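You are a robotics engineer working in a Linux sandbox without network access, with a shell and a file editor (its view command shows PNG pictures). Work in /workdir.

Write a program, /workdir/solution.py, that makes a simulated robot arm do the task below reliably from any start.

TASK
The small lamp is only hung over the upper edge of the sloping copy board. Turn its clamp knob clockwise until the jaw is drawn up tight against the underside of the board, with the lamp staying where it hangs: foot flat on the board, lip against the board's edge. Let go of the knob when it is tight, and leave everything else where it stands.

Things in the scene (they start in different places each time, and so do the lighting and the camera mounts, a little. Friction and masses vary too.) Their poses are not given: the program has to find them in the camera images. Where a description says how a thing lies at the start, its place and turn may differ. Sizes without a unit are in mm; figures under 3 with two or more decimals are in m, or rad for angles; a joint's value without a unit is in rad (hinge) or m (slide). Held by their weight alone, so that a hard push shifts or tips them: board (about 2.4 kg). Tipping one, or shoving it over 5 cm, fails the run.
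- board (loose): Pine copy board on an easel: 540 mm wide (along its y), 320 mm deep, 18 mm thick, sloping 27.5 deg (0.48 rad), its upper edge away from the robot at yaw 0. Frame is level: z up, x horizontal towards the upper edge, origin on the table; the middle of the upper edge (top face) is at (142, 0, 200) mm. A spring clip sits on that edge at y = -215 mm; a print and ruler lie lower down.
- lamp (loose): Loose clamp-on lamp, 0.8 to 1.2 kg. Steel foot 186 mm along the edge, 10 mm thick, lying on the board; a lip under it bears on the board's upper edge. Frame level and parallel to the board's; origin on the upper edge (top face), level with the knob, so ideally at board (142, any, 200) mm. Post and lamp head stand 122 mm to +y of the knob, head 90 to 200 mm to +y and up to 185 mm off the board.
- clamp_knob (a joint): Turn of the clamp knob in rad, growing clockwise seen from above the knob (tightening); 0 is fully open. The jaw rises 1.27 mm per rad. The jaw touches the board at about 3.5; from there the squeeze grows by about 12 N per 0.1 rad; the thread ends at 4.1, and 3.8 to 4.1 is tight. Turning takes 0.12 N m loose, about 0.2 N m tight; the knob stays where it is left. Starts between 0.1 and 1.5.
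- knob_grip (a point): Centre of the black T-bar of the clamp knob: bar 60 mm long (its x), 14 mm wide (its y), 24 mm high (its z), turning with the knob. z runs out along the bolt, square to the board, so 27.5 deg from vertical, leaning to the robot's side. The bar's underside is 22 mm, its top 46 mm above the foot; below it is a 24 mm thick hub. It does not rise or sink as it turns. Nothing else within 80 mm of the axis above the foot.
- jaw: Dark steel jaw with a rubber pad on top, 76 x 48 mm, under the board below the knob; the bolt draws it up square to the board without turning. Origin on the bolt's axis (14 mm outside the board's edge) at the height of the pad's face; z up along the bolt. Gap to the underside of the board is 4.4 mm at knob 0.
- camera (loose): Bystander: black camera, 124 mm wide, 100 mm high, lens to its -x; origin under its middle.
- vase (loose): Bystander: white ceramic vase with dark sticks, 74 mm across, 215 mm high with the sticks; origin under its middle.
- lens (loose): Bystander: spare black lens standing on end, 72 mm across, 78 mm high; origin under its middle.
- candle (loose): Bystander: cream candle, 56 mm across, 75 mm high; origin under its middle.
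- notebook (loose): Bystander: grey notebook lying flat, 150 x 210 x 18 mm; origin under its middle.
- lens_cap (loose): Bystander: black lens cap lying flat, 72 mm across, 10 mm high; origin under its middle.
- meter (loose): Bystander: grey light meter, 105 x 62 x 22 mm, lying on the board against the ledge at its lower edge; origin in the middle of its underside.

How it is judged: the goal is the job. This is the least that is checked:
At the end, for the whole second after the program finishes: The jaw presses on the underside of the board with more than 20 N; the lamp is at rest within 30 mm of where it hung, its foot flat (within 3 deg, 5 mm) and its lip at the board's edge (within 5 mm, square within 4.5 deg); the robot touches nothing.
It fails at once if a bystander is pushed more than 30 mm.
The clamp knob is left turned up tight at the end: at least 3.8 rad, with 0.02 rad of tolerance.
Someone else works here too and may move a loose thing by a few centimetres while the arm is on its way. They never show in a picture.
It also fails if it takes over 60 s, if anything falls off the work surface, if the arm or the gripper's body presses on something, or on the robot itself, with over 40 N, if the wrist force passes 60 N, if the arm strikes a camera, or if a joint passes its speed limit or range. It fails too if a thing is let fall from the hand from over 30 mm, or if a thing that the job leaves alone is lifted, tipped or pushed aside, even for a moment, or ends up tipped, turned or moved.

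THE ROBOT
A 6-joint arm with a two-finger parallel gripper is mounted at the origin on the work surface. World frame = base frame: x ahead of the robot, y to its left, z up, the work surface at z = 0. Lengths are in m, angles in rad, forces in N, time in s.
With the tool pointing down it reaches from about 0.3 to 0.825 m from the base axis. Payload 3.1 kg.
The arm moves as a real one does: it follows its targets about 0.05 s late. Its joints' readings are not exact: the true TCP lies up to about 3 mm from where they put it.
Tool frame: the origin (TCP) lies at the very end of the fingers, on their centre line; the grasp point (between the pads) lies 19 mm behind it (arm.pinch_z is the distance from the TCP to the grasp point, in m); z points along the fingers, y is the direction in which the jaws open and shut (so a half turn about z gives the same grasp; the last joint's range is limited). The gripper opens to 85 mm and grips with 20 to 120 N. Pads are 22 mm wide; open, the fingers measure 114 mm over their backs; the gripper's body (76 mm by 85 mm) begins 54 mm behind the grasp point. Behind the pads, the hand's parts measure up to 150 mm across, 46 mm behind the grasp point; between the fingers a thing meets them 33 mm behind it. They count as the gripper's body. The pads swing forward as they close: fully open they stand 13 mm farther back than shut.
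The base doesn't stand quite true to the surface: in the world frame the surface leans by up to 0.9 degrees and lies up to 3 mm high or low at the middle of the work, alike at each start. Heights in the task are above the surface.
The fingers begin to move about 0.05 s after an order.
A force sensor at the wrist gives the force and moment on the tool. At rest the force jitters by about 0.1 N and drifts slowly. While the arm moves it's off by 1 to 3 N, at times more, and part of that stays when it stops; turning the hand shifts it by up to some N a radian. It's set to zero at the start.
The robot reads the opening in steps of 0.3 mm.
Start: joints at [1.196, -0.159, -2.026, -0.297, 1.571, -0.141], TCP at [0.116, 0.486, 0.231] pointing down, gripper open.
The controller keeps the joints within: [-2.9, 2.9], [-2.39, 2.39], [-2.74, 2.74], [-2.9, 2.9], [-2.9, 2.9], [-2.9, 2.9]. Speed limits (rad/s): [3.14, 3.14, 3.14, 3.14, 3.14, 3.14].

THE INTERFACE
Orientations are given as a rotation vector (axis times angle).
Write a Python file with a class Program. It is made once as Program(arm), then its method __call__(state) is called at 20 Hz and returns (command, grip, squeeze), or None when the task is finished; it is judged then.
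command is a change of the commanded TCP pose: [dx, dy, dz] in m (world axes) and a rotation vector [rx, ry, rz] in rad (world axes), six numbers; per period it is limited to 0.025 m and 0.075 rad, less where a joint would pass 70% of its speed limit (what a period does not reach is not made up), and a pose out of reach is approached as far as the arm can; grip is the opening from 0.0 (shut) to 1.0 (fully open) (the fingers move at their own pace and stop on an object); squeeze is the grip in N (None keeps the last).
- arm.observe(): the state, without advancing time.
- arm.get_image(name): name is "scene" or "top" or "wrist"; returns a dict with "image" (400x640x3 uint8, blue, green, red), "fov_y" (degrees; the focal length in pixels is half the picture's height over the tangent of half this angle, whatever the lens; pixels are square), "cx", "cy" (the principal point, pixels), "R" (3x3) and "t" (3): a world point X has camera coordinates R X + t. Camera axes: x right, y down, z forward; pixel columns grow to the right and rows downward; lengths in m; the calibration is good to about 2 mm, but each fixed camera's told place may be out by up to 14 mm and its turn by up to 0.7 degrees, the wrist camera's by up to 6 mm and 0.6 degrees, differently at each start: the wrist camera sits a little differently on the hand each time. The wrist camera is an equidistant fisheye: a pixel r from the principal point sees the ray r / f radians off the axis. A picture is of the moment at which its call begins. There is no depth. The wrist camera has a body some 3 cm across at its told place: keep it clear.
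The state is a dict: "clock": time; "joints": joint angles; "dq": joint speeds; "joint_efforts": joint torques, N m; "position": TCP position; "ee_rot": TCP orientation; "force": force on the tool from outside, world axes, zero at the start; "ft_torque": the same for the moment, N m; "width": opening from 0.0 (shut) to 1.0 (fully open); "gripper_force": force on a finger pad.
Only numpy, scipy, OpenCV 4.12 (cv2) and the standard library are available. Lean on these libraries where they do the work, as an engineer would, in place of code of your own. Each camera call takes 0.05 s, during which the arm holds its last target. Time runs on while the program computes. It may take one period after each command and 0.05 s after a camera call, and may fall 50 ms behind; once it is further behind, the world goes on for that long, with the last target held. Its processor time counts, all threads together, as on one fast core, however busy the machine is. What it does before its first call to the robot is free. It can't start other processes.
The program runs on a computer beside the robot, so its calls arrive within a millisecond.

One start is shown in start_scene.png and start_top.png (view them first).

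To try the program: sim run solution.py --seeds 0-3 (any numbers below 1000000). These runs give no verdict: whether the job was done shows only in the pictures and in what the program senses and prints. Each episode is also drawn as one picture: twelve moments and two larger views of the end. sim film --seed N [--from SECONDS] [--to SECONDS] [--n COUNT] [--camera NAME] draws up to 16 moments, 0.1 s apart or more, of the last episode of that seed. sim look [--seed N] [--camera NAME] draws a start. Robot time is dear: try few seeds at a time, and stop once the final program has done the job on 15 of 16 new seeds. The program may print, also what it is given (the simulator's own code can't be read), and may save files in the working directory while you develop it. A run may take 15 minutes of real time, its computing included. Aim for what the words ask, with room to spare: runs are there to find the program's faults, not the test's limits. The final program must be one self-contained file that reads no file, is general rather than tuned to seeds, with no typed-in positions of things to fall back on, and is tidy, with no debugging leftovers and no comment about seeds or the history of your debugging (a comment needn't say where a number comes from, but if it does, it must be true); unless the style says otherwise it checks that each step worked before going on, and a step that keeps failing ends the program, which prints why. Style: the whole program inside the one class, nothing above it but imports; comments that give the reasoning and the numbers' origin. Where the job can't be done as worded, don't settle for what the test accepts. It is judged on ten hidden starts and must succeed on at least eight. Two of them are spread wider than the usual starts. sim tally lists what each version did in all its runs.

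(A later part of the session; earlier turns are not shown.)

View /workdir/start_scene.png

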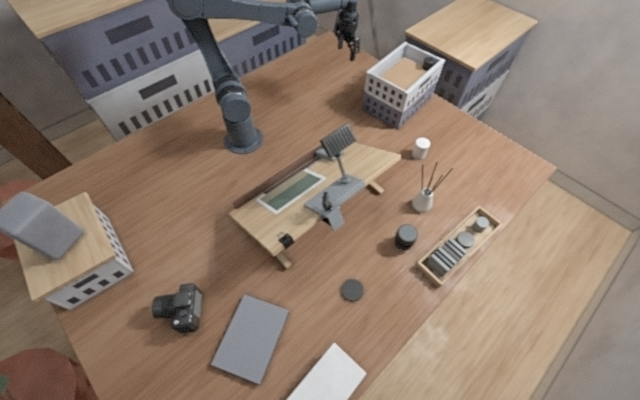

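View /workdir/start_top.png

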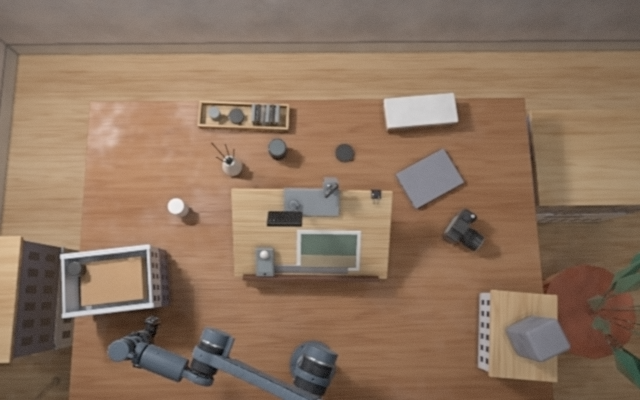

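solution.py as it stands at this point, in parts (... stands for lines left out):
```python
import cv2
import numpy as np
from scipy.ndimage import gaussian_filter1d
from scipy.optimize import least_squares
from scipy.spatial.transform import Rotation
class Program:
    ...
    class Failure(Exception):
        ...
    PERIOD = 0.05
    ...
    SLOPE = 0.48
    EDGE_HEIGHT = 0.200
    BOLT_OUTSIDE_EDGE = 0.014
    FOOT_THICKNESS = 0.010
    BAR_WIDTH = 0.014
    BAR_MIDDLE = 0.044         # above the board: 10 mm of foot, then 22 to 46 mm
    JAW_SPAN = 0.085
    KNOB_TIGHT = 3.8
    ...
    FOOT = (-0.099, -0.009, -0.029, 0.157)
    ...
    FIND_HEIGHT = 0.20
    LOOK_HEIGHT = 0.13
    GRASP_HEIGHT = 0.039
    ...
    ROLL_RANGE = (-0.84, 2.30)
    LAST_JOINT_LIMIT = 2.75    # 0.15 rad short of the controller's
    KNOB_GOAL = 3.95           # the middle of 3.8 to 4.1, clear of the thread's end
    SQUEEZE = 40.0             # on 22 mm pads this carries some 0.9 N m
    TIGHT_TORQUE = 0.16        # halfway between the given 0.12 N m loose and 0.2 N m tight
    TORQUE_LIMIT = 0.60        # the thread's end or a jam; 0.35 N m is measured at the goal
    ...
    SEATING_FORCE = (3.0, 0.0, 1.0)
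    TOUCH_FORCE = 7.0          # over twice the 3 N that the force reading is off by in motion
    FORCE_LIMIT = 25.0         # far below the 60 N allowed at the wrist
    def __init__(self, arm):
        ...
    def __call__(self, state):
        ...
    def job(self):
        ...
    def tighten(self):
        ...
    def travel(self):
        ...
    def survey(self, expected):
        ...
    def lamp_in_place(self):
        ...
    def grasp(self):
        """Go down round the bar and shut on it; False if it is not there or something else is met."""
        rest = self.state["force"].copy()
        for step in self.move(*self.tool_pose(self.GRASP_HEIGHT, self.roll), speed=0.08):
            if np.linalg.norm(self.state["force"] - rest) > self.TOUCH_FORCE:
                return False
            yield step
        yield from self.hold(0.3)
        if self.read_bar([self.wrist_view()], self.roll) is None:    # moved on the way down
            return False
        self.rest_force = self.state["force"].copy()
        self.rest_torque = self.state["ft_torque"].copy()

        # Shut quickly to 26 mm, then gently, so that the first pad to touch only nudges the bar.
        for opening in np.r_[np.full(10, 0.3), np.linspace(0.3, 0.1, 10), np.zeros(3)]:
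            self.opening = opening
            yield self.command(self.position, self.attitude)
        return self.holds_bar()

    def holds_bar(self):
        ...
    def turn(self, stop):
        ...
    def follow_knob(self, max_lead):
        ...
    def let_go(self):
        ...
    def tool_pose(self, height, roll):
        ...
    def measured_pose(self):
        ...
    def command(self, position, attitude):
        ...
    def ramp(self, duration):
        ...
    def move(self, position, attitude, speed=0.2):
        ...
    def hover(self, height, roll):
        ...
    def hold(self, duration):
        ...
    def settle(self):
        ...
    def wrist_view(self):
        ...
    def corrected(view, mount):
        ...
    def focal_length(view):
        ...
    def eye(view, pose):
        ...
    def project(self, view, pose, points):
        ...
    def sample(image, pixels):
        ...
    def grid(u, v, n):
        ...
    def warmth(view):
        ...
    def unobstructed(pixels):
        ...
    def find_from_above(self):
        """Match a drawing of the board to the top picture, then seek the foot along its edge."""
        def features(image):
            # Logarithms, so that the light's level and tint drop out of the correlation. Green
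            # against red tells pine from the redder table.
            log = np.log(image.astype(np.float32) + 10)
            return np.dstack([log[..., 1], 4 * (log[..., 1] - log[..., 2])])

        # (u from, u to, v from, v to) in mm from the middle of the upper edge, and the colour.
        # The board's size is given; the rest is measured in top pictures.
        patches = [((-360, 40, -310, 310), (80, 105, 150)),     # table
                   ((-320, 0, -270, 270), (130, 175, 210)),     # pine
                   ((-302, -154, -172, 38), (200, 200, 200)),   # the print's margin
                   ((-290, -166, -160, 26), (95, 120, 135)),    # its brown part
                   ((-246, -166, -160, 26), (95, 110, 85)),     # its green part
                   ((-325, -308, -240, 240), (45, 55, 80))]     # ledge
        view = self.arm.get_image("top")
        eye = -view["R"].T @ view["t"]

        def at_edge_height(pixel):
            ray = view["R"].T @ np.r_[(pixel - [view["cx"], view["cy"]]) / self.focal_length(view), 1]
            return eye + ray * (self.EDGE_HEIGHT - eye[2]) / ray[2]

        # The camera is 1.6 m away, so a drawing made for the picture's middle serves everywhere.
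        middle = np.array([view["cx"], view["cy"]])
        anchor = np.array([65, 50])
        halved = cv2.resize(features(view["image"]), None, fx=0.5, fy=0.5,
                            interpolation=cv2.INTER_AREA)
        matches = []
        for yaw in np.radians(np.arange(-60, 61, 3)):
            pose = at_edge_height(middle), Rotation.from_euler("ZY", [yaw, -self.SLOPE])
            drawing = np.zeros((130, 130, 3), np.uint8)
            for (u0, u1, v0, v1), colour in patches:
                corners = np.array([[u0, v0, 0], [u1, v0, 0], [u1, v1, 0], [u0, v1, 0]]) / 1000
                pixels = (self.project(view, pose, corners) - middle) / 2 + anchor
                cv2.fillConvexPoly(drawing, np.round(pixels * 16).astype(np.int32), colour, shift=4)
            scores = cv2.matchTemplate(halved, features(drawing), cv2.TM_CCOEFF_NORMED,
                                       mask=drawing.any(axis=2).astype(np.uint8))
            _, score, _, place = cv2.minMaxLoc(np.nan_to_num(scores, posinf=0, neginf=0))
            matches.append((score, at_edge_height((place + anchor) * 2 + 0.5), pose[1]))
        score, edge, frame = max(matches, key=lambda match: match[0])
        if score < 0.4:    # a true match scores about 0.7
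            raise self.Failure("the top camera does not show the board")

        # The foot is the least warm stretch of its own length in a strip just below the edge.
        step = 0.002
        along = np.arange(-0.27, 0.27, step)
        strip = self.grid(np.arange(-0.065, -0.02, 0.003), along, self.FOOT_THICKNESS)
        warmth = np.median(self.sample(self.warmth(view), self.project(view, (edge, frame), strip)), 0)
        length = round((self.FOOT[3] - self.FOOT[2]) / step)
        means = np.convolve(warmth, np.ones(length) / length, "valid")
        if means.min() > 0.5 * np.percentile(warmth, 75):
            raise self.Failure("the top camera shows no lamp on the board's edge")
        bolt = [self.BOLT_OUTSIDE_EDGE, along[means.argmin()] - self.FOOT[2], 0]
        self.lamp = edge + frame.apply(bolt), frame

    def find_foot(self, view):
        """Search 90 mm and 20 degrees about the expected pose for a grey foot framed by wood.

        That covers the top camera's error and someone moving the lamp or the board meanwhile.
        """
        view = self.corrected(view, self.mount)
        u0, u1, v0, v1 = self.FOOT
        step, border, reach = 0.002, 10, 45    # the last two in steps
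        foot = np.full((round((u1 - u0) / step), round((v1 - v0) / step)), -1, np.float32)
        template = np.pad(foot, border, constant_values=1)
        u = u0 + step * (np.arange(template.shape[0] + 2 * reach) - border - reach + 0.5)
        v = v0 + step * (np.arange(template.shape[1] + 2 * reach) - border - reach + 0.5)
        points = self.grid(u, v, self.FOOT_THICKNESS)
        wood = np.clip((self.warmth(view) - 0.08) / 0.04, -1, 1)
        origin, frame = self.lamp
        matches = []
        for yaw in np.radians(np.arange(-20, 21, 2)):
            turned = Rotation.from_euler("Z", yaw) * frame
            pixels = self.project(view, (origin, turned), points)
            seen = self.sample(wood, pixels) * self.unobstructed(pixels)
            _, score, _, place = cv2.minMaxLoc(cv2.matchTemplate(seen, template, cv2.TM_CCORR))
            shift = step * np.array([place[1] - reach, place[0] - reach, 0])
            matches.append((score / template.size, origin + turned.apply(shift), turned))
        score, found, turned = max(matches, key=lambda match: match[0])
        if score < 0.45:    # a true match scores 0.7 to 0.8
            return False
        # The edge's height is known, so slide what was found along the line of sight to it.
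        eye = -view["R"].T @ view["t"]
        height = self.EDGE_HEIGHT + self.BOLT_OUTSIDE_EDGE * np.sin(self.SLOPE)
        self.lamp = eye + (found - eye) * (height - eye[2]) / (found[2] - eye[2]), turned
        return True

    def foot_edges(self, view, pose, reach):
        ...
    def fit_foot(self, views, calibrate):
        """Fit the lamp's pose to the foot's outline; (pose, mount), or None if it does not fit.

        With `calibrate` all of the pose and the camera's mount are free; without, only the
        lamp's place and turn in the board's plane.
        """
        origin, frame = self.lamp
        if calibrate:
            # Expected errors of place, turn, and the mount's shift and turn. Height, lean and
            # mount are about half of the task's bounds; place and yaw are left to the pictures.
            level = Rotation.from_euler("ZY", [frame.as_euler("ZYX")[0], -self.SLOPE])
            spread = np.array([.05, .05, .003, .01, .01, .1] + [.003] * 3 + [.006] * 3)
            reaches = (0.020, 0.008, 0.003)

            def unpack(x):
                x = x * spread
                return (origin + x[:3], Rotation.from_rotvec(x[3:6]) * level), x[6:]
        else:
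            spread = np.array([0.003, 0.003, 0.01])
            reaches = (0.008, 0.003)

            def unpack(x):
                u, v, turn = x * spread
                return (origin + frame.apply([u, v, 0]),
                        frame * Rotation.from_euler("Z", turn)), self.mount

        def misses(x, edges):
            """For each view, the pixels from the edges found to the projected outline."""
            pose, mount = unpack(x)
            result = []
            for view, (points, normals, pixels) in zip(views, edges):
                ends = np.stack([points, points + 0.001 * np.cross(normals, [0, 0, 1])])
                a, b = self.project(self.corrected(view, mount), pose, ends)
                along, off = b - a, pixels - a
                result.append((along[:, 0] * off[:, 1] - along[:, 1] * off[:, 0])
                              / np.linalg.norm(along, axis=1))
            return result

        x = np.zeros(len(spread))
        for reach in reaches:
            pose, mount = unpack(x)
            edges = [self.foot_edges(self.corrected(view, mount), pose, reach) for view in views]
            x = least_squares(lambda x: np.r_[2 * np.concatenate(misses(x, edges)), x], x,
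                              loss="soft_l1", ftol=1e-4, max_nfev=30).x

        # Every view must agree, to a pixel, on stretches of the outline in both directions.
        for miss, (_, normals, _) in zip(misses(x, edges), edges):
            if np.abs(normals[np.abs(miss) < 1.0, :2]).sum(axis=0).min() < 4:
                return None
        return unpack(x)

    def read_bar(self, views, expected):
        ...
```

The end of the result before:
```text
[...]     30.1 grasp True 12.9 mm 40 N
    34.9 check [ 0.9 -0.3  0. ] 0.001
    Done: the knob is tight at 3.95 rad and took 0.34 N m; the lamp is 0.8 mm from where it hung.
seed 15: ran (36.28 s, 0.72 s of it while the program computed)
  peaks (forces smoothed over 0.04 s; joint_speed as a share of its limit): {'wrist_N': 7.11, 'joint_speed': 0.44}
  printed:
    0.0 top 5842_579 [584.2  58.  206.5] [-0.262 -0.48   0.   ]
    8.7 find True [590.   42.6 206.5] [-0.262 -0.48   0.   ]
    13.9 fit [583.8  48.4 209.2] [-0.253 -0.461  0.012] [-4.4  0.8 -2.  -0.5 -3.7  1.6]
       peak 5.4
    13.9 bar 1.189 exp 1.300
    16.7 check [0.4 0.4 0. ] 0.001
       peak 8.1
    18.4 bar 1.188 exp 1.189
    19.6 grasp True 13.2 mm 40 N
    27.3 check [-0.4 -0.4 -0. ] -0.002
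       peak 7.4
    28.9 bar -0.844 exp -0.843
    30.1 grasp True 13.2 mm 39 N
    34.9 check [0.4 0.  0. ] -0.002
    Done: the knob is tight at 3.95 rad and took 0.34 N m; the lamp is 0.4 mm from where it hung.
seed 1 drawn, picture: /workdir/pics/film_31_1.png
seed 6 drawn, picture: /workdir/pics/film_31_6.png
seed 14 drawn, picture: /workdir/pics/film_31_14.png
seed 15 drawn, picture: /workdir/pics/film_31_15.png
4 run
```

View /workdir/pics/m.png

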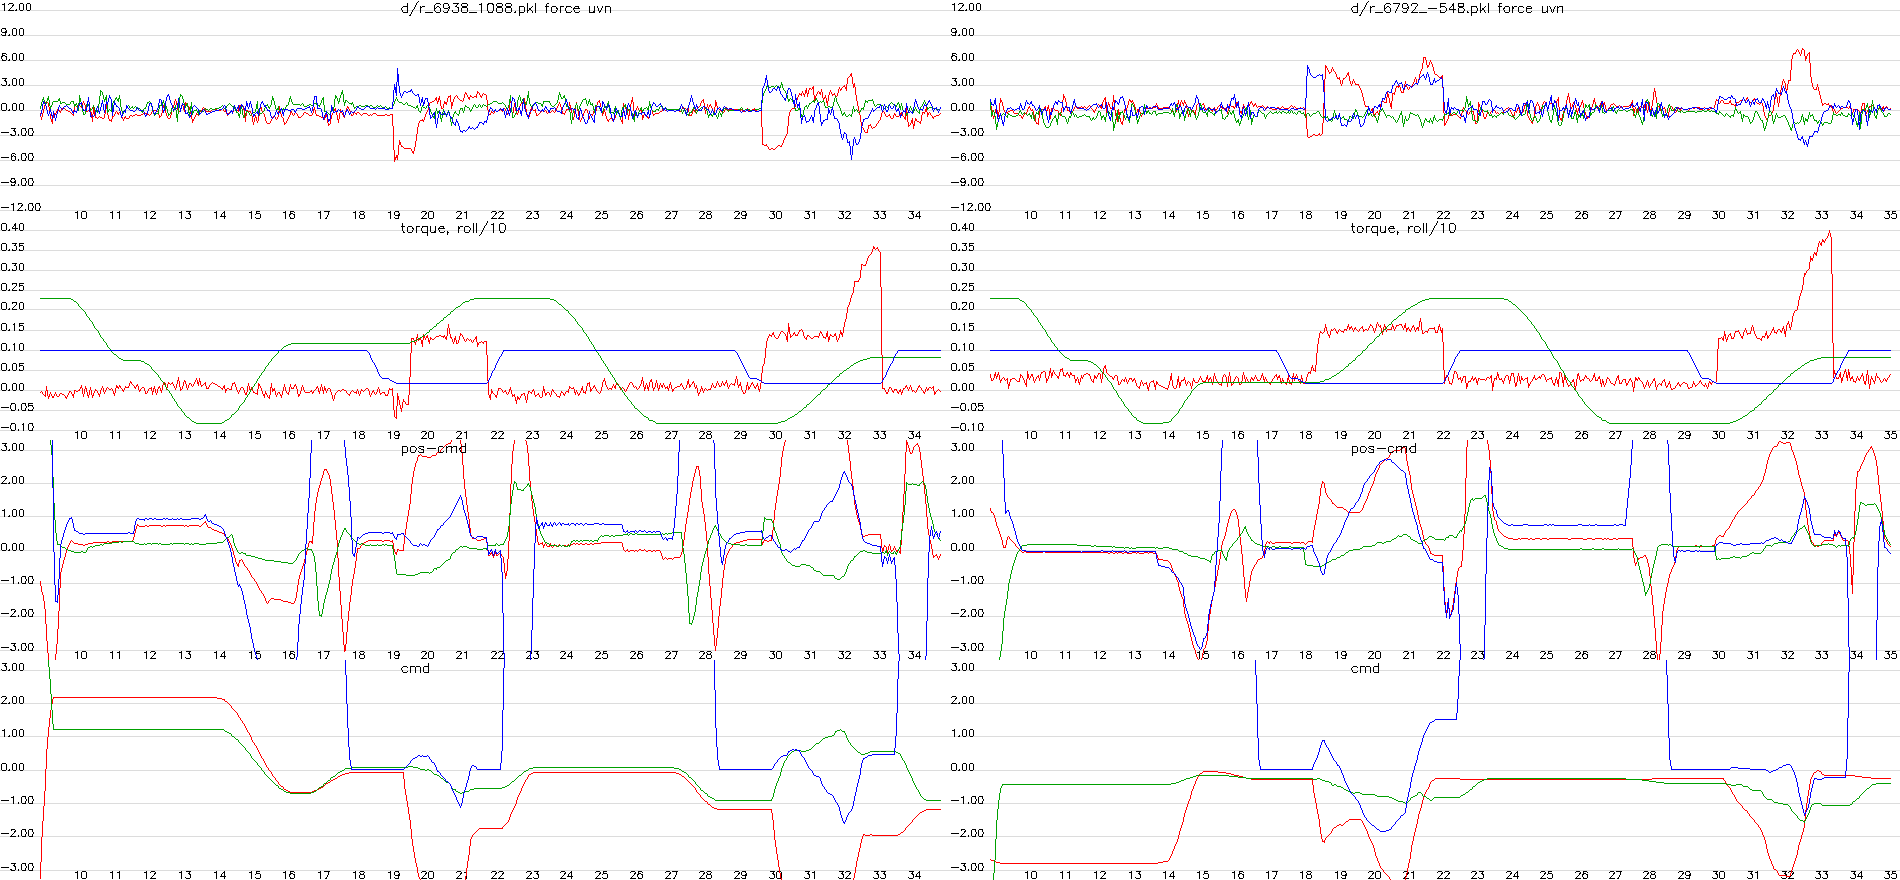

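```bash
cd /workdir; python3 - <<'E'
s=open('solution.py').read()
def rep(a,b):
    global s
    assert s.count(a)==1,a
    s=s.replace(a,b)
rep('''            x = least_squares(lambda x: np.r_[2 * np.concatenate(misses(x, edges)), x], x,
                              loss="soft_l1", ftol=1e-4, max_nfev=30).x
''','''            x = least_squares(residuals, x, args=(edges,), ftol=1e-4, max_nfev=30).x
''')
rep('''        x = np.zeros(len(spread))
''','''        def residuals(x, edges):
            """The misses, softened beyond a pixel against false edges, and the expected errors."""
            miss = np.concatenate(misses(x, edges))
            return np.r_[miss / (1 + miss ** 2) ** 0.25, x]

        x = np.zeros(len(spread))
''')
rep('''        if self.read_bar([self.wrist_view()], self.roll) is None:    # moved on the way down
            return False
''','''        bar = self.read_bar([self.wrist_view()], self.roll)
        if bar is None or abs(bar - self.roll) > 0.15:    # the lamp was moved on the way down
            return False
''')
open('solution.py','w').write(s)
E
cat > off6.py <<'E'
import pickle,glob,numpy as np,os
from solution import *
class A:
    def get_image(s,n): return s.im
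for f in sorted(glob.glob('d/r_*'),key=os.path.getmtime):
    d=pickle.load(open(f,'rb'));a=A();a.im=d['top'];P=Program(a);V=d['views']
    P.find_from_above();P.find_foot(V[0][0]);P.lamp,P.mount=P.fit_foot([v[0] for v in V[1:4]],True)
    L=P.lamp;ch=[]
    for v in (V[4],V[-1]):
        r=P.fit_foot([v[0]],False);ch.append(r and np.round(L[1].inv().apply(r[0][0]-L[0])*1e3,1)[:2])
    print(f[4:-4],np.round(L[1].as_euler('ZYX'),3),np.round(P.mount*1e3,1),ch)
    if f in sorted(glob.glob('d/r_*'),key=os.path.getmtime)[-4:]:
        o=[]
        for sh in ([0,0],[.003,.003],[0,.025],[0,-.025],[.025,0],[-.025,0]):
            P.lamp=(L[0]+L[1].apply([*sh,0]),L[1]);k=P.read_bar([V[5][0]],V[5][3]);o.append(bool(k is not None and abs(k-V[5][3])<.15))
        print('    accepted',o)
E
python3 off6.py
```

```text
5850_-185 [-0.266 -0.478  0.009] [  4.1   4.   -0.8   1.4 -10.3  -2.5] [array([0.2, 0.2]), array([0.8, 0.1])]
6769_-1371 [-0.228 -0.48   0.006] [ 1.6 -0.3  1.1  3.5 -4.7 -1.1] [array([0.4, 0.6]), array([0.9, 0.1])]
6949_-677 [-0.125 -0.471  0.007] [ 0.8 -3.1 -0.8  3.7  3.6  1.6] [array([ 0.3, -0.1]), array([ 0.9, -0.2])]
6321_-257 [ 0.049 -0.476 -0.   ] [ 0.9  1.4 -2.1  3.9 -2.7 -0.9] [array([ 0.2, -0.5]), array([ 0.5, -0.2])]
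6601_-893 [-0.231 -0.481  0.003] [ 2.8  4.   0.3 -0.5 -2.8 -0.8] [array([0.5, 0.4]), array([0.6, 0.1])]
6316_1444 [-0.148 -0.481  0.005] [-0.2  1.8 -1.9  2.2 -2.7  0.2] [array([-0.1, -0.2]), array([0.4, 0.2])]
7146_-702 [ 0.156 -0.476  0.001] [ 3.6  0.7 -1.5  5.  -1.4 -1.2] [array([ 0.2, -0.7]), array([ 0.3, -0.4])]
5832_-2122 [-0.191 -0.482  0.002] [-1.1  3.8  1.7  2.5 -9.8 -1.8] [array([0.4, 0.4]), array([1.1, 0.2])]
6514_270 [-0.181 -0.47   0.007] [ 0.1 -1.1 -3.5  0.6 -2.9  0. ] [array([-0.1,  0. ]), array([ 0.3, -0.1])]
6972_674 [-0.134 -0.474  0.008] [ 3.7  0.7 -2.4  3.4  1.5  0.7] [array([ 0.4, -0.2]), array([0.8, 0.2])]
6206_-446 [-0.266 -0.479 -0.006] [ 3.2  4.3  0.7 -0.6  0.8 -1.3] [array([-0. , -0.3]), array([0.5, 0.1])]
6632_1779 [ 0.159 -0.475 -0.008] [ 0.2  2.3 -1.9  0.9 -3.7 -2.2] [array([-0.1, -0.7]), array([ 0.1, -0.3])]
6792_-548 [-0.066 -0.477 -0.002] [ 4.3  1.4 -2.4  1.  -8.2 -4. ] [array([-0.3, -0. ]), array([0.3, 0.2])]
    accepted [True, True, False, False, True, False]
6938_1088 [ 0.259 -0.473  0.008] [-3.2  3.8  0.1  2.1 -2.7  1.6] [array([0.3, 0.5]), array([0.6, 0.5])]
    accepted [True, True, False, False, False, False]
5842_579 [-0.252 -0.471  0.008] [-4.2  0.7 -2.5 -1.2 -4.8  1.3] [array([0.3, 0.5]), array([0.3, 0. ])]
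    accepted [True, True, False, False, False, False]
6754_-373 [ 0.2   -0.475  0.005] [ 1.9  2.7 -0.9  1.6 -3.2 -0.4] [array([0.2, 0.1]), array([ 0.9, -0.5])]
    accepted [True, True, False, False, False, True]
```

```bash
cd /workdir; sed -n 1,300p solution.py; awk 'length>100{print FILENAME": "FNR": "length}' solution.py
```

```text
import cv2
import numpy as np
from scipy.ndimage import gaussian_filter1d
from scipy.optimize import least_squares
from scipy.spatial.transform import Rotation


class Program:
    """Tightens the lamp's clamp knob.

    The top camera finds the board and the lamp on it to a centimetre or two. The wrist camera
    then fits the outline of the lamp's foot from several rolls about the bolt, which gives the
    bolt's axis and the camera's own mounting error, and reads the T-bar's angle. The hand turns
    the bar in strokes, with a new look before each grasp, and feels the torque rise as the jaw bites.

    The lamp frame used here is a (position, Rotation) pair: origin where the bolt's axis meets
    the plane of the board's top face, u up the slope, v along the edge, n out along the bolt.
    A "roll" is the angle of the tool's x axis, clockwise from u. The knob's angle is counted the
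    same way (at 0 its bar lies along u), so the jaws fit the bar at roll = knob angle, modulo pi.
    """

    class Failure(Exception):
        """A step cannot be done; the text says why."""

    PERIOD = 0.05

    # From the task's description.
    SLOPE = 0.48
    EDGE_HEIGHT = 0.200
    BOLT_OUTSIDE_EDGE = 0.014
    FOOT_THICKNESS = 0.010
    BAR_WIDTH = 0.014
    BAR_MIDDLE = 0.044         # above the board: 10 mm of foot, then 22 to 46 mm
    JAW_SPAN = 0.085
    KNOB_TIGHT = 3.8
    # The foot's outline (u from, u to, v from, v to), measured in wrist pictures.
    FOOT = (-0.099, -0.009, -0.029, 0.157)

    # Heights (n) of the fingertips. The bar spans 32 to 56 mm and the wider hub lies below it,
    # so at 39 mm the pads hold 17 mm of bar and a height error of 7 mm still misses the hub.
    # At 130 mm the hand's widest parts, 65 mm further back, are above the lamp's head (185 mm).
    FIND_HEIGHT = 0.20
    LOOK_HEIGHT = 0.13
    GRASP_HEIGHT = 0.039

    # The wrist camera rides 73 mm off the axis at the height of the lamp's head. Between these
    # rolls, half a turn apart, it stays on the side away from the head.
    ROLL_RANGE = (-0.84, 2.30)
    LAST_JOINT_LIMIT = 2.75    # 0.15 rad short of the controller's

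    KNOB_GOAL = 3.95           # the middle of 3.8 to 4.1, clear of the thread's end
    SQUEEZE = 40.0             # on 22 mm pads this carries some 0.9 N m
    TIGHT_TORQUE = 0.16        # halfway between the given 0.12 N m loose and 0.2 N m tight
    TORQUE_LIMIT = 0.60        # the thread's end or a jam; 0.35 N m is measured at the goal
    # Wanted on the hand (u, v, n) while it turns: it then draws the lamp's lip against the edge
    # and its foot onto the board, with a tenth of what board and lamp weigh.
    SEATING_FORCE = (3.0, 0.0, 1.0)
    TOUCH_FORCE = 7.0          # over twice the 3 N that the force reading is off by in motion
    FORCE_LIMIT = 25.0         # far below the 60 N allowed at the wrist

    def __init__(self, arm):
        self.arm = arm
        self.state = None
        self.position = None       # the pose that has been commanded
        self.attitude = None
        self.opening = 1.0
        self.lamp = None
        self.mount = np.zeros(6)   # correction of the wrist camera: shift, rotation vector
        self.roll = None
        self.roll_range = None
        self.rest_force = None     # the sensor's readings just before the fingers shut
        self.rest_torque = None
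        self.knob_torque = 0.0     # what the knob took at the end of the last stroke
        self.steps = self.job()

    def __call__(self, state):
        self.state = state
        return next(self.steps, None)

    # ------------------------------------------------------------------ the job

    def job(self):
        self.position, self.attitude = self.measured_pose()
        try:
            self.find_from_above()
            yield from self.travel()
            yield from self.tighten()
        except self.Failure as failure:
            print(f"Stopped: {failure}.")

    def tighten(self):
        """Look, grasp, turn and let go until the knob is tight."""
        # The bar looks the same every half turn. The knob starts between 0.1 and 1.5, which
        # settles the first reading; a later one is taken nearest to where the knob was left.
        knob = yield from self.survey(expected=1.3)
        hung = self.lamp[0]
        setbacks = 0
        while knob < self.KNOB_TIGHT + 0.05:    # the lamp's yaw and the grasp err by about 0.02
            if setbacks > 3 or self.state["clock"] > 50.0:    # a stroke takes some 10 of the 60 s
                raise self.Failure(f"out of tries or time, with the knob at {knob:.2f} rad")
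            # Of the two grasps, take the one that leaves room for at least 0.2 rad of stroke.
            half_turns = np.pi * np.floor((knob - self.roll_range[0] + 0.2) / np.pi)
            yield from self.hover(self.LOOK_HEIGHT, knob - half_turns)
            if not self.lamp_in_place():
                trouble = "The lamp is not where it was"
            elif not (yield from self.grasp()):
                trouble = "The grasp missed the bar"
            else:
                stop = min(self.KNOB_GOAL - half_turns, self.roll_range[1])
                trouble = yield from self.turn(stop)
                # While the pads lie flat on the bar, the hand's own angle is the knob's.
                lag = (self.attitude.inv() * self.measured_pose()[1]).as_rotvec()[2]
                knob = self.roll + lag + half_turns
            yield from self.let_go()
            if trouble:
                print(f"{trouble}; looking again.")
                setbacks += 1
                knob = yield from self.survey(knob)

        if self.knob_torque < self.TIGHT_TORQUE:
            raise self.Failure(f"the knob is at {knob:.2f} rad but took only "
                               f"{self.knob_torque:.2f} N m, so the jaw is not pressing")
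        if not self.lamp_in_place():
            raise self.Failure("the knob is tight, but the lamp is not seen where it hung")
        print(f"Done: the knob is tight at {knob:.2f} rad and took {self.knob_torque:.2f} N m; the "
              f"lamp is {1000 * np.linalg.norm(self.lamp[0] - hung):.1f} mm from where it hung.")

    def travel(self):
        """Rise clear of everything, then swing round the base to above the knob."""
        roll = 1.5    # within the last joint's range however the board is turned
        goal, attitude = self.tool_pose(self.FIND_HEIGHT, roll)
        clear = goal[2] + 0.07    # some 0.1 m above the lamp's head, the tallest thing
        yield from self.move(np.r_[self.position[:2], clear], self.attitude)

        # Position in cylinder coordinates, to keep away from the base. Attitude as heading,
        # lean and roll, since the whole rotation may exceed the half turn of a shortest path.
        yaw = self.lamp[1].as_euler("ZYX")[0]
        start_heading = self.attitude.as_euler("ZYX")[0]
        upright = Rotation.from_euler("ZX", [start_heading, np.pi])
        skew = (upright.inv() * self.attitude).as_rotvec()
        start = [np.hypot(*self.position[:2]), np.arctan2(self.position[1], self.position[0]),
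                 0.0, yaw - start_heading]
        end = [np.hypot(*goal[:2]), np.arctan2(goal[1], goal[0]), self.SLOPE, roll]
        for share in self.ramp(4.0):
            radius, bearing, lean, turn = np.add(start, share * np.subtract(end, start))
            yield self.command(
                np.array([radius * np.cos(bearing), radius * np.sin(bearing), clear]),
                Rotation.from_euler("ZYZ", [yaw, -lean, -turn])
                * Rotation.from_euler("X", np.pi) * Rotation.from_rotvec((1 - share) * skew))
        yield from self.move(goal, attitude)
        yield from self.settle()
        self.roll = roll

        # The last joint turns one for one with the roll.
        top = min(self.ROLL_RANGE[1], roll + self.LAST_JOINT_LIMIT - self.state["joints"][5])
        self.roll_range = (top - np.pi, top)

    def survey(self, expected):
        """Locate the lamp with the wrist camera and return the knob's angle.

        The camera's mounting error turns with the hand while the lamp does not, so views over
        half a turn tell the two apart. If the views disagree, the lamp was moved between them.
        """
        low, high = self.roll_range
        for _ in range(3):
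            yield from self.hover(self.FIND_HEIGHT, high)
            if not self.find_foot(self.wrist_view()):
                continue
            views = []
            for roll in (high, (low + high) / 2, low):
                yield from self.hover(self.LOOK_HEIGHT, roll)
                views.append(self.wrist_view())
            fit = self.fit_foot(views, calibrate=True)
            if fit is None:
                continue
            self.lamp, self.mount = fit
            knob = self.read_bar(views, expected)
            if knob is not None:
                return knob
        raise self.Failure("the wrist camera cannot make out the lamp's foot and knob")

    def lamp_in_place(self):
        """Check in a new picture that the lamp is where the hand expects it, and follow it."""
        fit = self.fit_foot([self.wrist_view()], calibrate=False)
        if fit is None or np.linalg.norm(fit[0][0] - self.lamp[0]) > 0.005:
            return False
        self.lamp = fit[0]
        return True

    def grasp(self):
        """Go down round the bar and shut on it; False if it is not there or something else is met."""
        rest = self.state["force"].copy()
        for step in self.move(*self.tool_pose(self.GRASP_HEIGHT, self.roll), speed=0.08):
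            if np.linalg.norm(self.state["force"] - rest) > self.TOUCH_FORCE:
                return False
            yield step
        yield from self.hold(0.3)
        bar = self.read_bar([self.wrist_view()], self.roll)
        if bar is None or abs(bar - self.roll) > 0.15:    # the lamp was moved on the way down
            return False
        self.rest_force = self.state["force"].copy()
        self.rest_torque = self.state["ft_torque"].copy()

        # Shut quickly to 26 mm, then gently, so that the first pad to touch only nudges the bar.
        for opening in np.r_[np.full(10, 0.3), np.linspace(0.3, 0.1, 10), np.zeros(3)]:
            self.opening = opening
            yield self.command(self.position, self.attitude)
        return self.holds_bar()

    def holds_bar(self):
        """The pads squeeze something of the bar's width: not air, the hub, or the bar askew."""
        gap = self.state["width"] * self.JAW_SPAN
        return abs(gap - self.BAR_WIDTH) < 0.003 and self.state["gripper_force"] > self.SQUEEZE / 4

    def turn(self, stop):
        """Roll the hand about the bolt up to `stop`; returns what went wrong, if anything."""
        start = self.roll
        axis = self.lamp[1].apply([0, 0, 1])
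        for share in self.ramp(0.5 + (stop - start) / 0.7):
            self.knob_torque = (self.state["ft_torque"] - self.rest_torque) @ axis
            force = np.linalg.norm(self.state["force"] - self.rest_force)
            if self.knob_torque > self.TORQUE_LIMIT or force > self.FORCE_LIMIT:
                return f"The knob resists with {self.knob_torque:.2f} N m and {force:.0f} N"
            self.roll = start + share * (stop - start)
            # The joints stick, so the command must lead the hand by some mm to pull at all. As
            # the arm comes to rest it works off any lead with growing force, so the lead fades.
            max_lead = np.interp(share, [0.8, 0.97], [0.005, 0.0005])
            yield self.command(self.follow_knob(max_lead), self.tool_pose(0, self.roll)[1])
        yield from self.hold(0.1)
        return None if self.holds_bar() else "The bar slipped in the hand"

    def follow_knob(self, max_lead):
        """The next position for a hand that holds the knob: a step towards the seating force.

        A grasp 1 mm off centre swings the knob by up to 2 mm in a stroke. A stiff hand would drag
        the lamp along, lifting its lip off the edge, so the hand gives way instead.
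        """
        error = self.state["force"] - self.rest_force - self.lamp[1].apply(self.SEATING_FORCE)
        error *= max(0.0, 1 - 1.0 / np.linalg.norm(error))    # 1 N is noise while moving
        # The arm is soft, a few N per mm, so 0.06 mm per N each period is stable.
        lead = self.position + 6e-5 * error - self.state["position"]
        return self.state["position"] + lead * max_lead / max(max_lead, np.linalg.norm(lead))

    def let_go(self):
        """Open the hand and draw it back along the bolt."""
        self.opening = 1.0
        for _ in range(30):
            if self.state["width"] > 0.9:
                break
            yield from self.hold(self.PERIOD)
        yield from self.move(*self.tool_pose(self.LOOK_HEIGHT, self.roll), speed=0.12)
        yield from self.hold(0.3)

    # ------------------------------------------------------------------ motion

    def tool_pose(self, height, roll):
        """The tool on the bolt's axis, pointing down it."""
        origin, frame = self.lamp
        return (origin + frame.apply([0, 0, height]),
                frame * Rotation.from_euler("ZX", [-roll, np.pi]))

    def measured_pose(self):
        return np.array(self.state["position"]), Rotation.from_rotvec(self.state["ee_rot"])

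    def command(self, position, attitude):
        change = np.r_[position - self.position, (attitude * self.attitude.inv()).as_rotvec()]
        self.position, self.attitude = position, attitude
        return change, self.opening, self.SQUEEZE

    def ramp(self, duration):
        """Shares of a move, one a period, starting and ending at rest (peak: 1.5 x the mean)."""
        t = np.linspace(0, 1, int(duration / self.PERIOD) + 3)[1:]
        return t * t * (3 - 2 * t)

    def move(self, position, attitude, speed=0.2):
        """A straight move with little rotation."""
        start, start_attitude = self.position, self.attitude
        turn = (attitude * start_attitude.inv()).as_rotvec()
        for share in self.ramp(np.linalg.norm(position - start) / speed + 0.1):
            yield self.command(start + share * (position - start),
                               Rotation.from_rotvec(share * turn) * start_attitude)

    def hover(self, height, roll):
        """Go to a place on the bolt's axis and come to rest there."""
        start, start_roll = self.position, self.roll
        goal, attitude = self.tool_pose(height, start_roll)
        skew = (self.attitude * attitude.inv()).as_rotvec()
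        # A mean of 0.95 rad/s peaks just under the limit of 0.075 rad a period.
        duration = max(np.linalg.norm(goal - start) / 0.12,
                       (abs(roll - start_roll) + np.linalg.norm(skew)) / 0.95)
        for share in self.ramp(duration):
            if np.linalg.norm(self.state["force"]) > self.FORCE_LIMIT:
                raise self.Failure("the hand met something above the knob")
            self.roll = start_roll + share * (roll - start_roll)
            yield self.command(
                start + share * (goal - start),
                Rotation.from_rotvec((1 - share) * skew) * self.tool_pose(height, self.roll)[1])
        yield from self.hold(0.3)

    def hold(self, duration):
solution.py: 14: 102
solution.py: 191: 102
solution.py: 388: 102
solution.py: 416: 103
```

```bash
cd /workdir; python3 - <<'E'
s=open('solution.py').read()
def rep(a,b):
    global s
    assert s.count(a)==1,a
    s=s.replace(a,b)
rep('''            if np.linalg.norm(self.state["force"] - rest) > self.TOUCH_FORCE:
                return False
            yield step
''','''            yield step
            if np.linalg.norm(self.state["force"] - rest) > self.TOUCH_FORCE:
                return False
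''')
rep("with a new look before each grasp, and feels the torque rise as the jaw bites.","looking again before each grasp, and feels the torque rise at the end.")
rep("False if it is not there or something else is met.","False if it is gone or something else is met.")
rep("to a centimetre or two.","to within some 3 cm.")
rep('''            ray = view["R"].T @ np.r_[(pixel - [view["cx"], view["cy"]]) / self.focal_length(view), 1]
''','''            ray = view["R"].T @ np.r_[(pixel - middle) / self.focal_length(view), 1]
''')
rep('''        middle = np.array([view["cx"], view["cy"]])
''','')
rep('''        eye = -view["R"].T @ view["t"]

        def at_edge''','''        eye = -view["R"].T @ view["t"]
        middle = np.array([view["cx"], view["cy"]])

        def at_edge''')
rep('''        warmth = np.median(self.sample(self.warmth(view), self.project(view, (edge, frame), strip)), 0)
''','''        pixels = self.project(view, (edge, frame), strip)
        warmth = np.median(self.sample(self.warmth(view), pixels), axis=0)
''')
open('solution.py','w').write(s)
E
sim run solution.py --seeds 100-107
```

```text
seed 100: ran (36.11 s, 0.71 s of it while the program computed)
  peaks (forces smoothed over 0.04 s; joint_speed as a share of its limit): {'wrist_N': 8.07, 'joint_speed': 0.44}
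  printed:
    Done: the knob is tight at 3.95 rad and took 0.31 N m; the lamp is 0.2 mm from where it hung.
seed 101: ran (36.13 s, 0.72 s of it while the program computed)
  peaks (forces smoothed over 0.04 s; joint_speed as a share of its limit): {'wrist_N': 11.02, 'joint_speed': 0.44}
  printed:
    Done: the knob is tight at 3.95 rad and took 0.35 N m; the lamp is 0.5 mm from where it hung.
seed 102: ran (36.45 s, 0.7 s of it while the program computed)
  peaks (forces smoothed over 0.04 s; joint_speed as a share of its limit): {'wrist_N': 8.9, 'joint_speed': 0.44}
  printed:
    Done: the knob is tight at 3.95 rad and took 0.36 N m; the lamp is 0.4 mm from where it hung.
seed 103: ran (36.3 s, 0.7 s of it while the program computed)
  peaks (forces smoothed over 0.04 s; joint_speed as a share of its limit): {'wrist_N': 6.7, 'joint_speed': 0.44}
  printed:
    Done: the knob is tight at 3.95 rad and took 0.35 N m; the lamp is 0.1 mm from where it hung.
seed 104: ran (36.7 s, 0.7 s of it while the program computed)
  peaks (forces smoothed over 0.04 s; joint_speed as a share of its limit): {'wrist_N': 7.82, 'joint_speed': 0.44}
  printed:
    Done: the knob is tight at 3.95 rad and took 0.35 N m; the lamp is 0.4 mm from where it hung.
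seed 105: ran (36.21 s, 0.71 s of it while the program computed)
  peaks (forces smoothed over 0.04 s; joint_speed as a share of its limit): {'wrist_N': 8.48, 'joint_speed': 0.44}
  printed:
    Done: the knob is tight at 3.94 rad and took 0.37 N m; the lamp is 0.5 mm from where it hung.
seed 106: ran (36.19 s, 0.69 s of it while the program computed)
  peaks (forces smoothed over 0.04 s; joint_speed as a share of its limit): {'wrist_N': 8.99, 'joint_speed': 0.44}
  printed:
    Done: the knob is tight at 3.95 rad and took 0.36 N m; the lamp is 0.3 mm from where it hung.
seed 107: ran (36.39 s, 0.69 s of it while the program computed)
  peaks (forces smoothed over 0.04 s; joint_speed as a share of its limit): {'wrist_N': 8.1, 'joint_speed': 0.44}
  printed:
    Done: the knob is tight at 3.95 rad and took 0.30 N m; the lamp is 0.3 mm from where it hung.
seed 100 drawn, picture: /workdir/pics/film_39_100.png
seed 101 drawn, picture: /workdir/pics/film_39_101.png
seed 102 drawn, picture: /workdir/pics/film_39_102.png
seed 103 drawn, picture: /workdir/pics/film_39_103.png
seed 104 drawn, picture: /workdir/pics/film_39_104.png
seed 105 drawn, picture: /workdir/pics/film_39_105.png
seed 106 drawn, picture: /workdir/pics/film_39_106.png
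seed 107 drawn, picture: /workdir/pics/film_39_107.png
8 run
```

```bash
cd /workdir; sim run solution.py --seeds 108-115; sim tally; python3 - <<'E'
import cv2,glob,numpy as np
T=[]
for s in range(100,116):
    im=cv2.imread(sorted(glob.glob('pics/film_*_%d.png'%s))[-1]);T.append(cv2.resize(im[775:1015,200:480],None,fx=1.6,fy=1.6,interpolation=cv2.INTER_CUBIC))
cv2.imwrite('pics/m.png',np.vstack([np.hstack(T[k:k+4]) for k in range(0,16,4)]))
E
```

View /workdir/pics/m.png

View /workdir/pics/film_39_101.png

```text
seed 108: ran (36.28 s, 0.68 s of it while the program computed)
  peaks (forces smoothed over 0.04 s; joint_speed as a share of its limit): {'wrist_N': 13.29, 'joint_speed': 0.44}
  printed:
    Done: the knob is tight at 3.95 rad and took 0.33 N m; the lamp is 0.4 mm from where it hung.
seed 109: ran (36.06 s, 0.66 s of it while the program computed)
  peaks (forces smoothed over 0.04 s; joint_speed as a share of its limit): {'wrist_N': 10.05, 'joint_speed': 0.44}
  printed:
    Done: the knob is tight at 3.95 rad and took 0.34 N m; the lamp is 1.0 mm from where it hung.
seed 110: ran (36.42 s, 0.67 s of it while the program computed)
  peaks (forces smoothed over 0.04 s; joint_speed as a share of its limit): {'wrist_N': 12.1, 'joint_speed': 0.44}
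  printed:
    Done: the knob is tight at 3.95 rad and took 0.31 N m; the lamp is 0.1 mm from where it hung.
seed 111: ran (36.37 s, 0.67 s of it while the program computed)
  peaks (forces smoothed over 0.04 s; joint_speed as a share of its limit): {'wrist_N': 4.97, 'joint_speed': 0.44}
  printed:
    Done: the knob is tight at 3.95 rad and took 0.33 N m; the lamp is 0.6 mm from where it hung.
seed 112: ran (36.43 s, 0.57 s of it while the program computed)
  peaks (forces smoothed over 0.04 s; joint_speed as a share of its limit): {'wrist_N': 6.08, 'joint_speed': 0.44}
  printed:
    Done: the knob is tight at 3.95 rad and took 0.36 N m; the lamp is 0.3 mm from where it hung.
seed 113: ran (36.23 s, 0.68 s of it while the program computed)
  peaks (forces smoothed over 0.04 s; joint_speed as a share of its limit): {'wrist_N': 7.92, 'joint_speed': 0.44}
  printed:
    Done: the knob is tight at 3.95 rad and took 0.34 N m; the lamp is 0.5 mm from where it hung.
seed 114: ran (36.5 s, 0.7 s of it while the program computed)
  peaks (forces smoothed over 0.04 s; joint_speed as a share of its limit): {'wrist_N': 7.51, 'joint_speed': 0.44}
  printed:
    Done: the knob is tight at 3.95 rad and took 0.37 N m; the lamp is 0.5 mm from where it hung.
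seed 115: ran (36.38 s, 0.62 s of it while the program computed)
  peaks (forces smoothed over 0.04 s; joint_speed as a share of its limit): {'wrist_N': 9.18, 'joint_speed': 0.44}
  printed:
    Done: the knob is tight at 3.95 rad and took 0.35 N m; the lamp is 0.3 mm from where it hung.
seed 108 drawn, picture: /workdir/pics/film_47_108.png
seed 109 drawn, picture: /workdir/pics/film_47_109.png
seed 110 drawn, picture: /workdir/pics/film_47_110.png
seed 111 drawn, picture: /workdir/pics/film_47_111.png
seed 112 drawn, picture: /workdir/pics/film_47_112.png
seed 113 drawn, picture: /workdir/pics/film_47_113.png
seed 114 drawn, picture: /workdir/pics/film_47_114.png
seed 115 drawn, picture: /workdir/pics/film_47_115.png
8 run
version 1, probe0.py: 8 runs, on seeds 0-7; peak wrist force 0 N, highest fall 0 mm, largest shift of a thing to be left alone 0 mm
version 2, probe1.py: 3 runs, on seeds 0-2; peak wrist force 2 N, highest fall 0 mm, largest shift of a thing to be left alone 0 mm
version 3, dev.py: 2 runs, on seeds 0-1; peak wrist force 11 N, highest fall 0 mm, largest shift of a thing to be left alone 1 mm
version 4, dev.py: 6 runs, on seeds 2-7; peak wrist force 11 N, highest fall 0 mm, largest shift of a thing to be left alone 1 mm
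version 5, dist.py: 2 runs, on seeds 8-9; peak wrist force 12 N, highest fall 0 mm, largest shift of a thing to be left alone 2 mm
version 6, dev.py: 4 runs, on seeds 10-13; peak wrist force 10 N, highest fall 0 mm, largest shift of a thing to be left alone 1 mm
version 7, dev.py: 2 runs, on seeds 8,11; peak wrist force 11 N, highest fall 0 mm, largest shift of a thing to be left alone 0 mm
version 8, dev.py: 4 runs, on seeds 1,6,14-15; peak wrist force 9 N, highest fall 0 mm, largest shift of a thing to be left alone 1 mm
version 9, solution.py as it stands: 16 runs, on seeds 100-115; peak wrist force 13 N, highest fall 0 mm, largest shift of a thing to be left alone 0 mm
```

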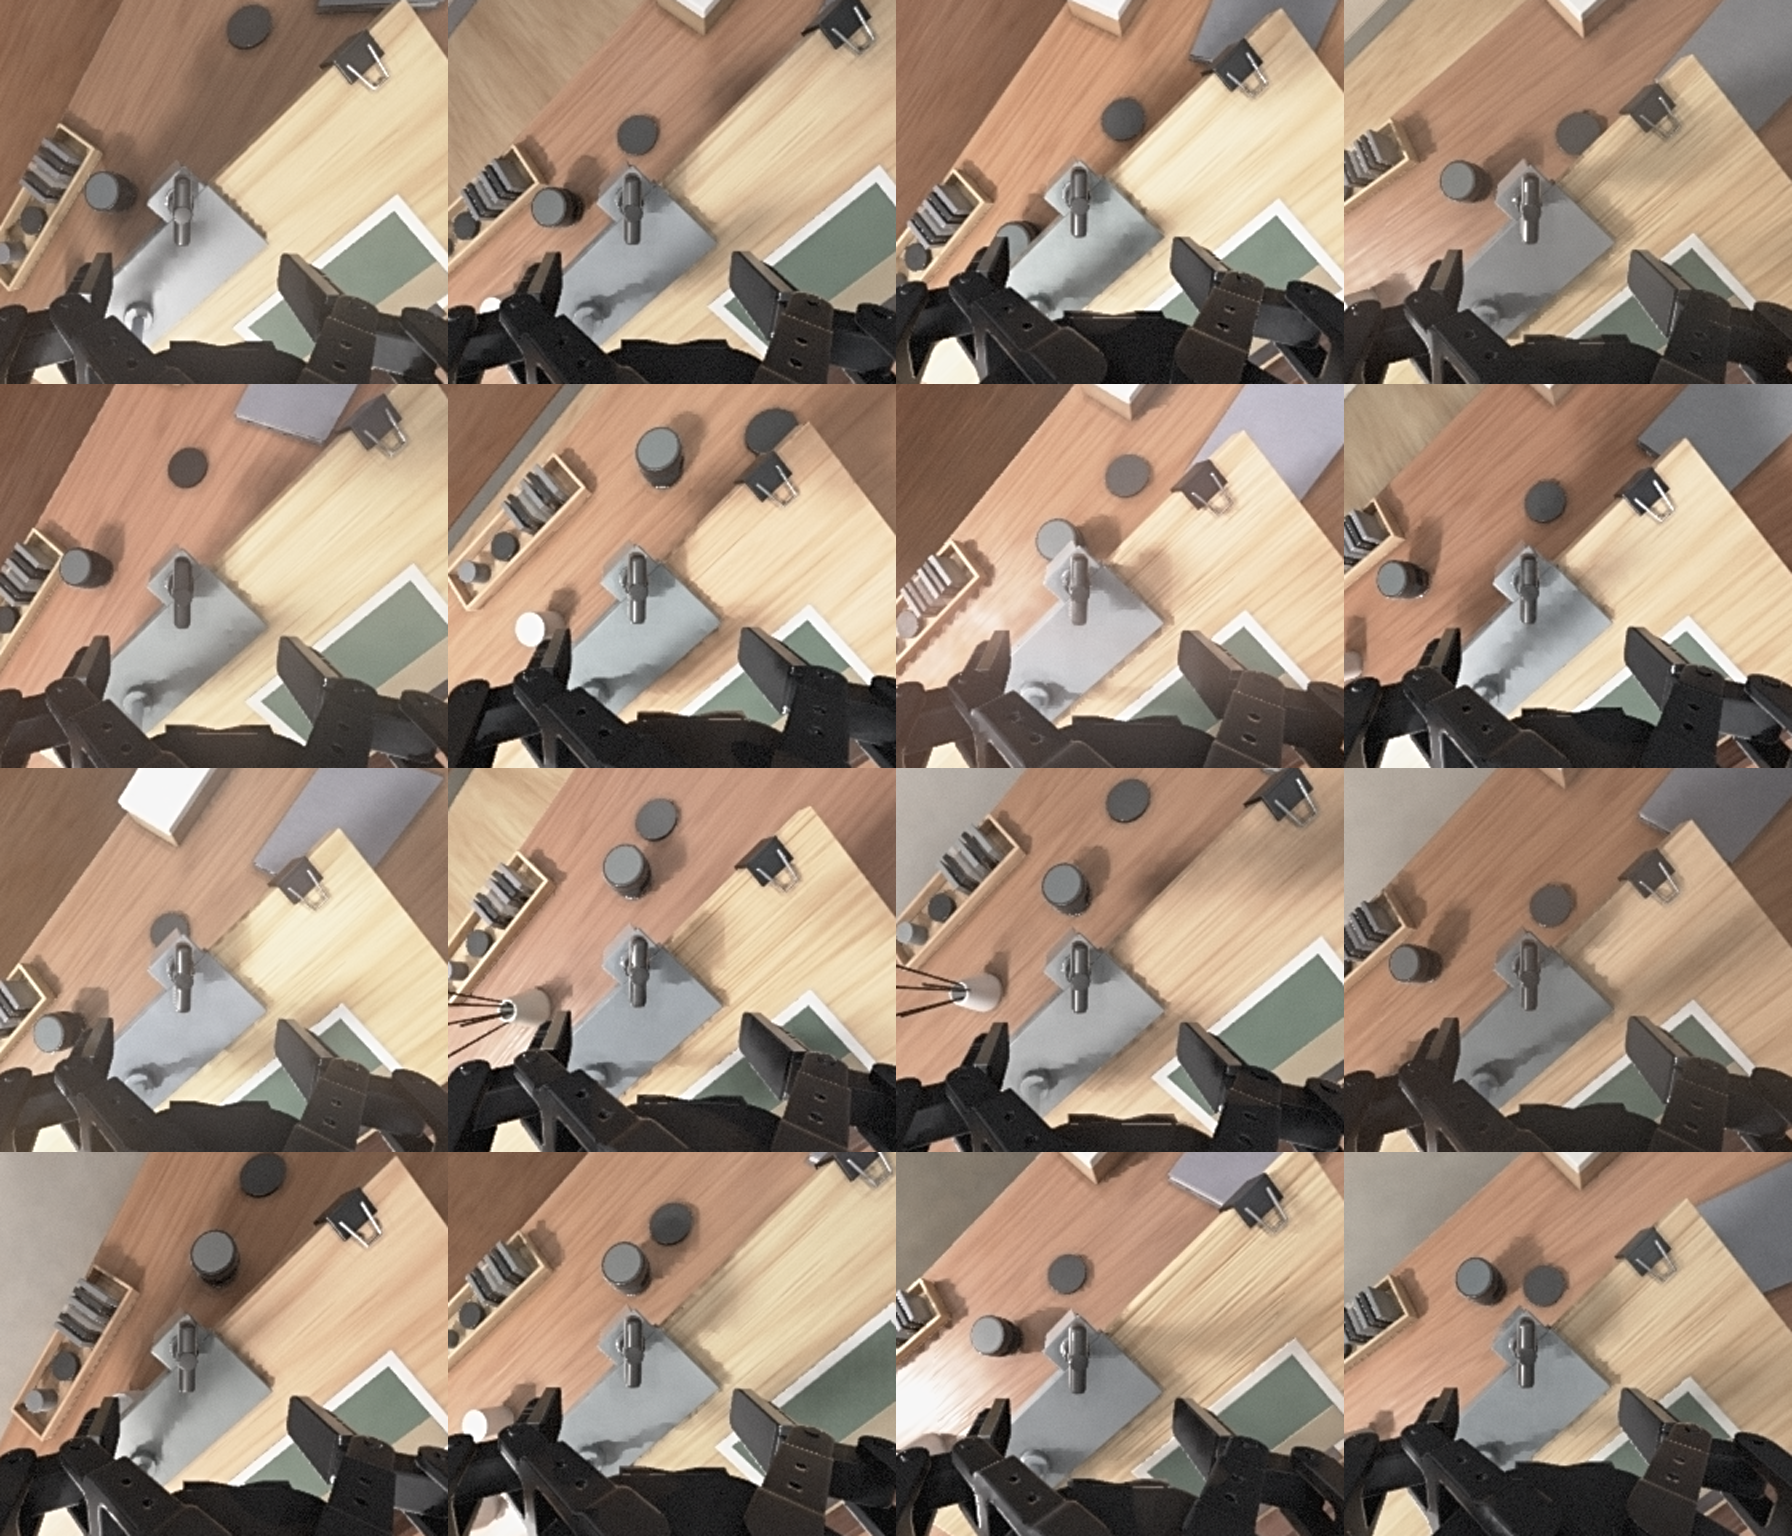

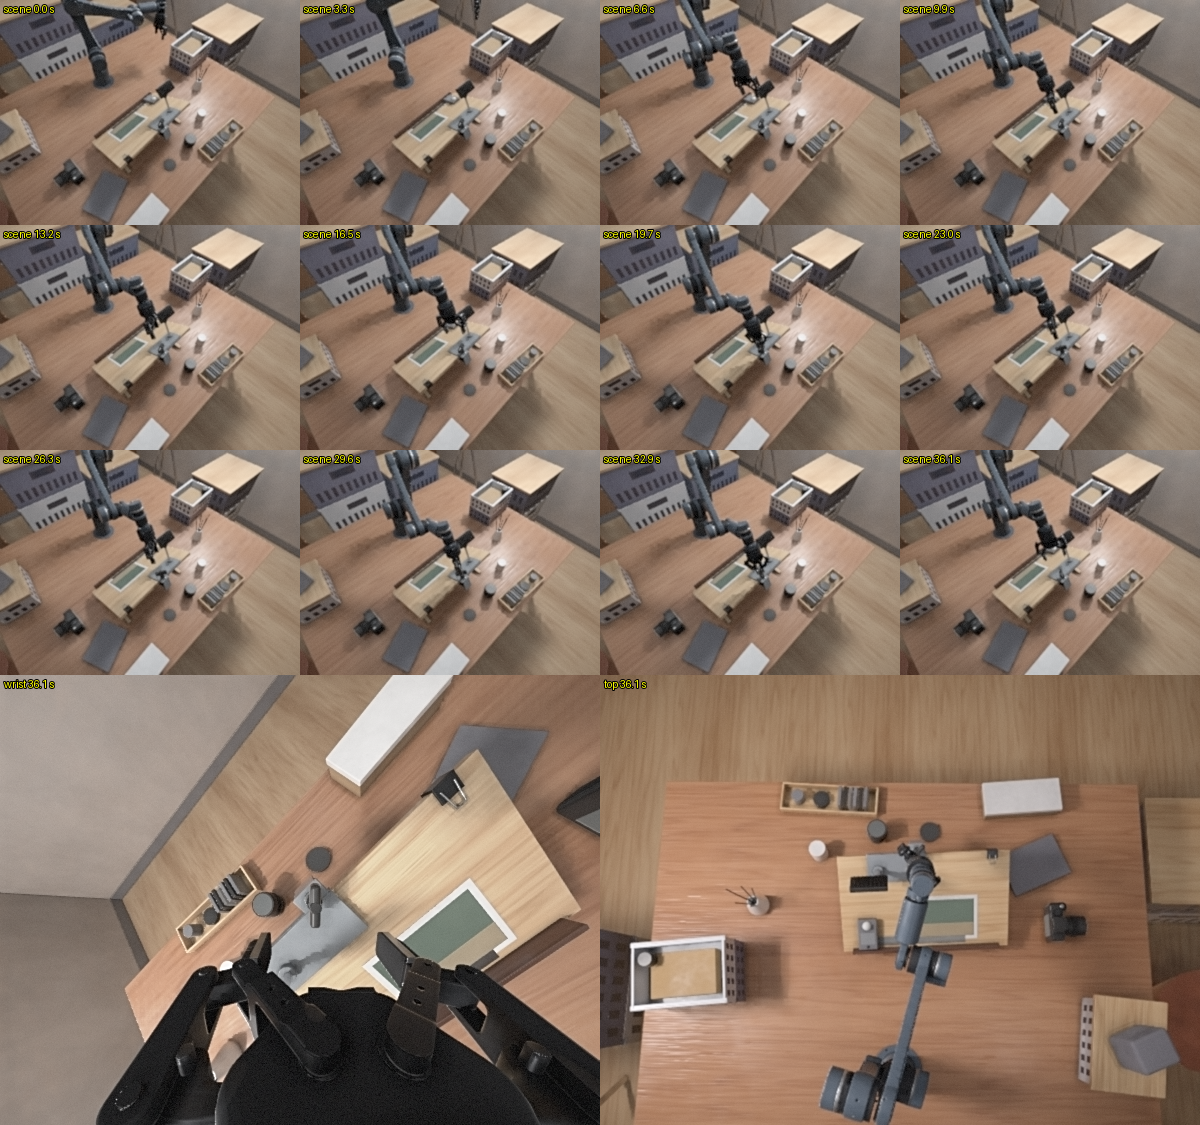

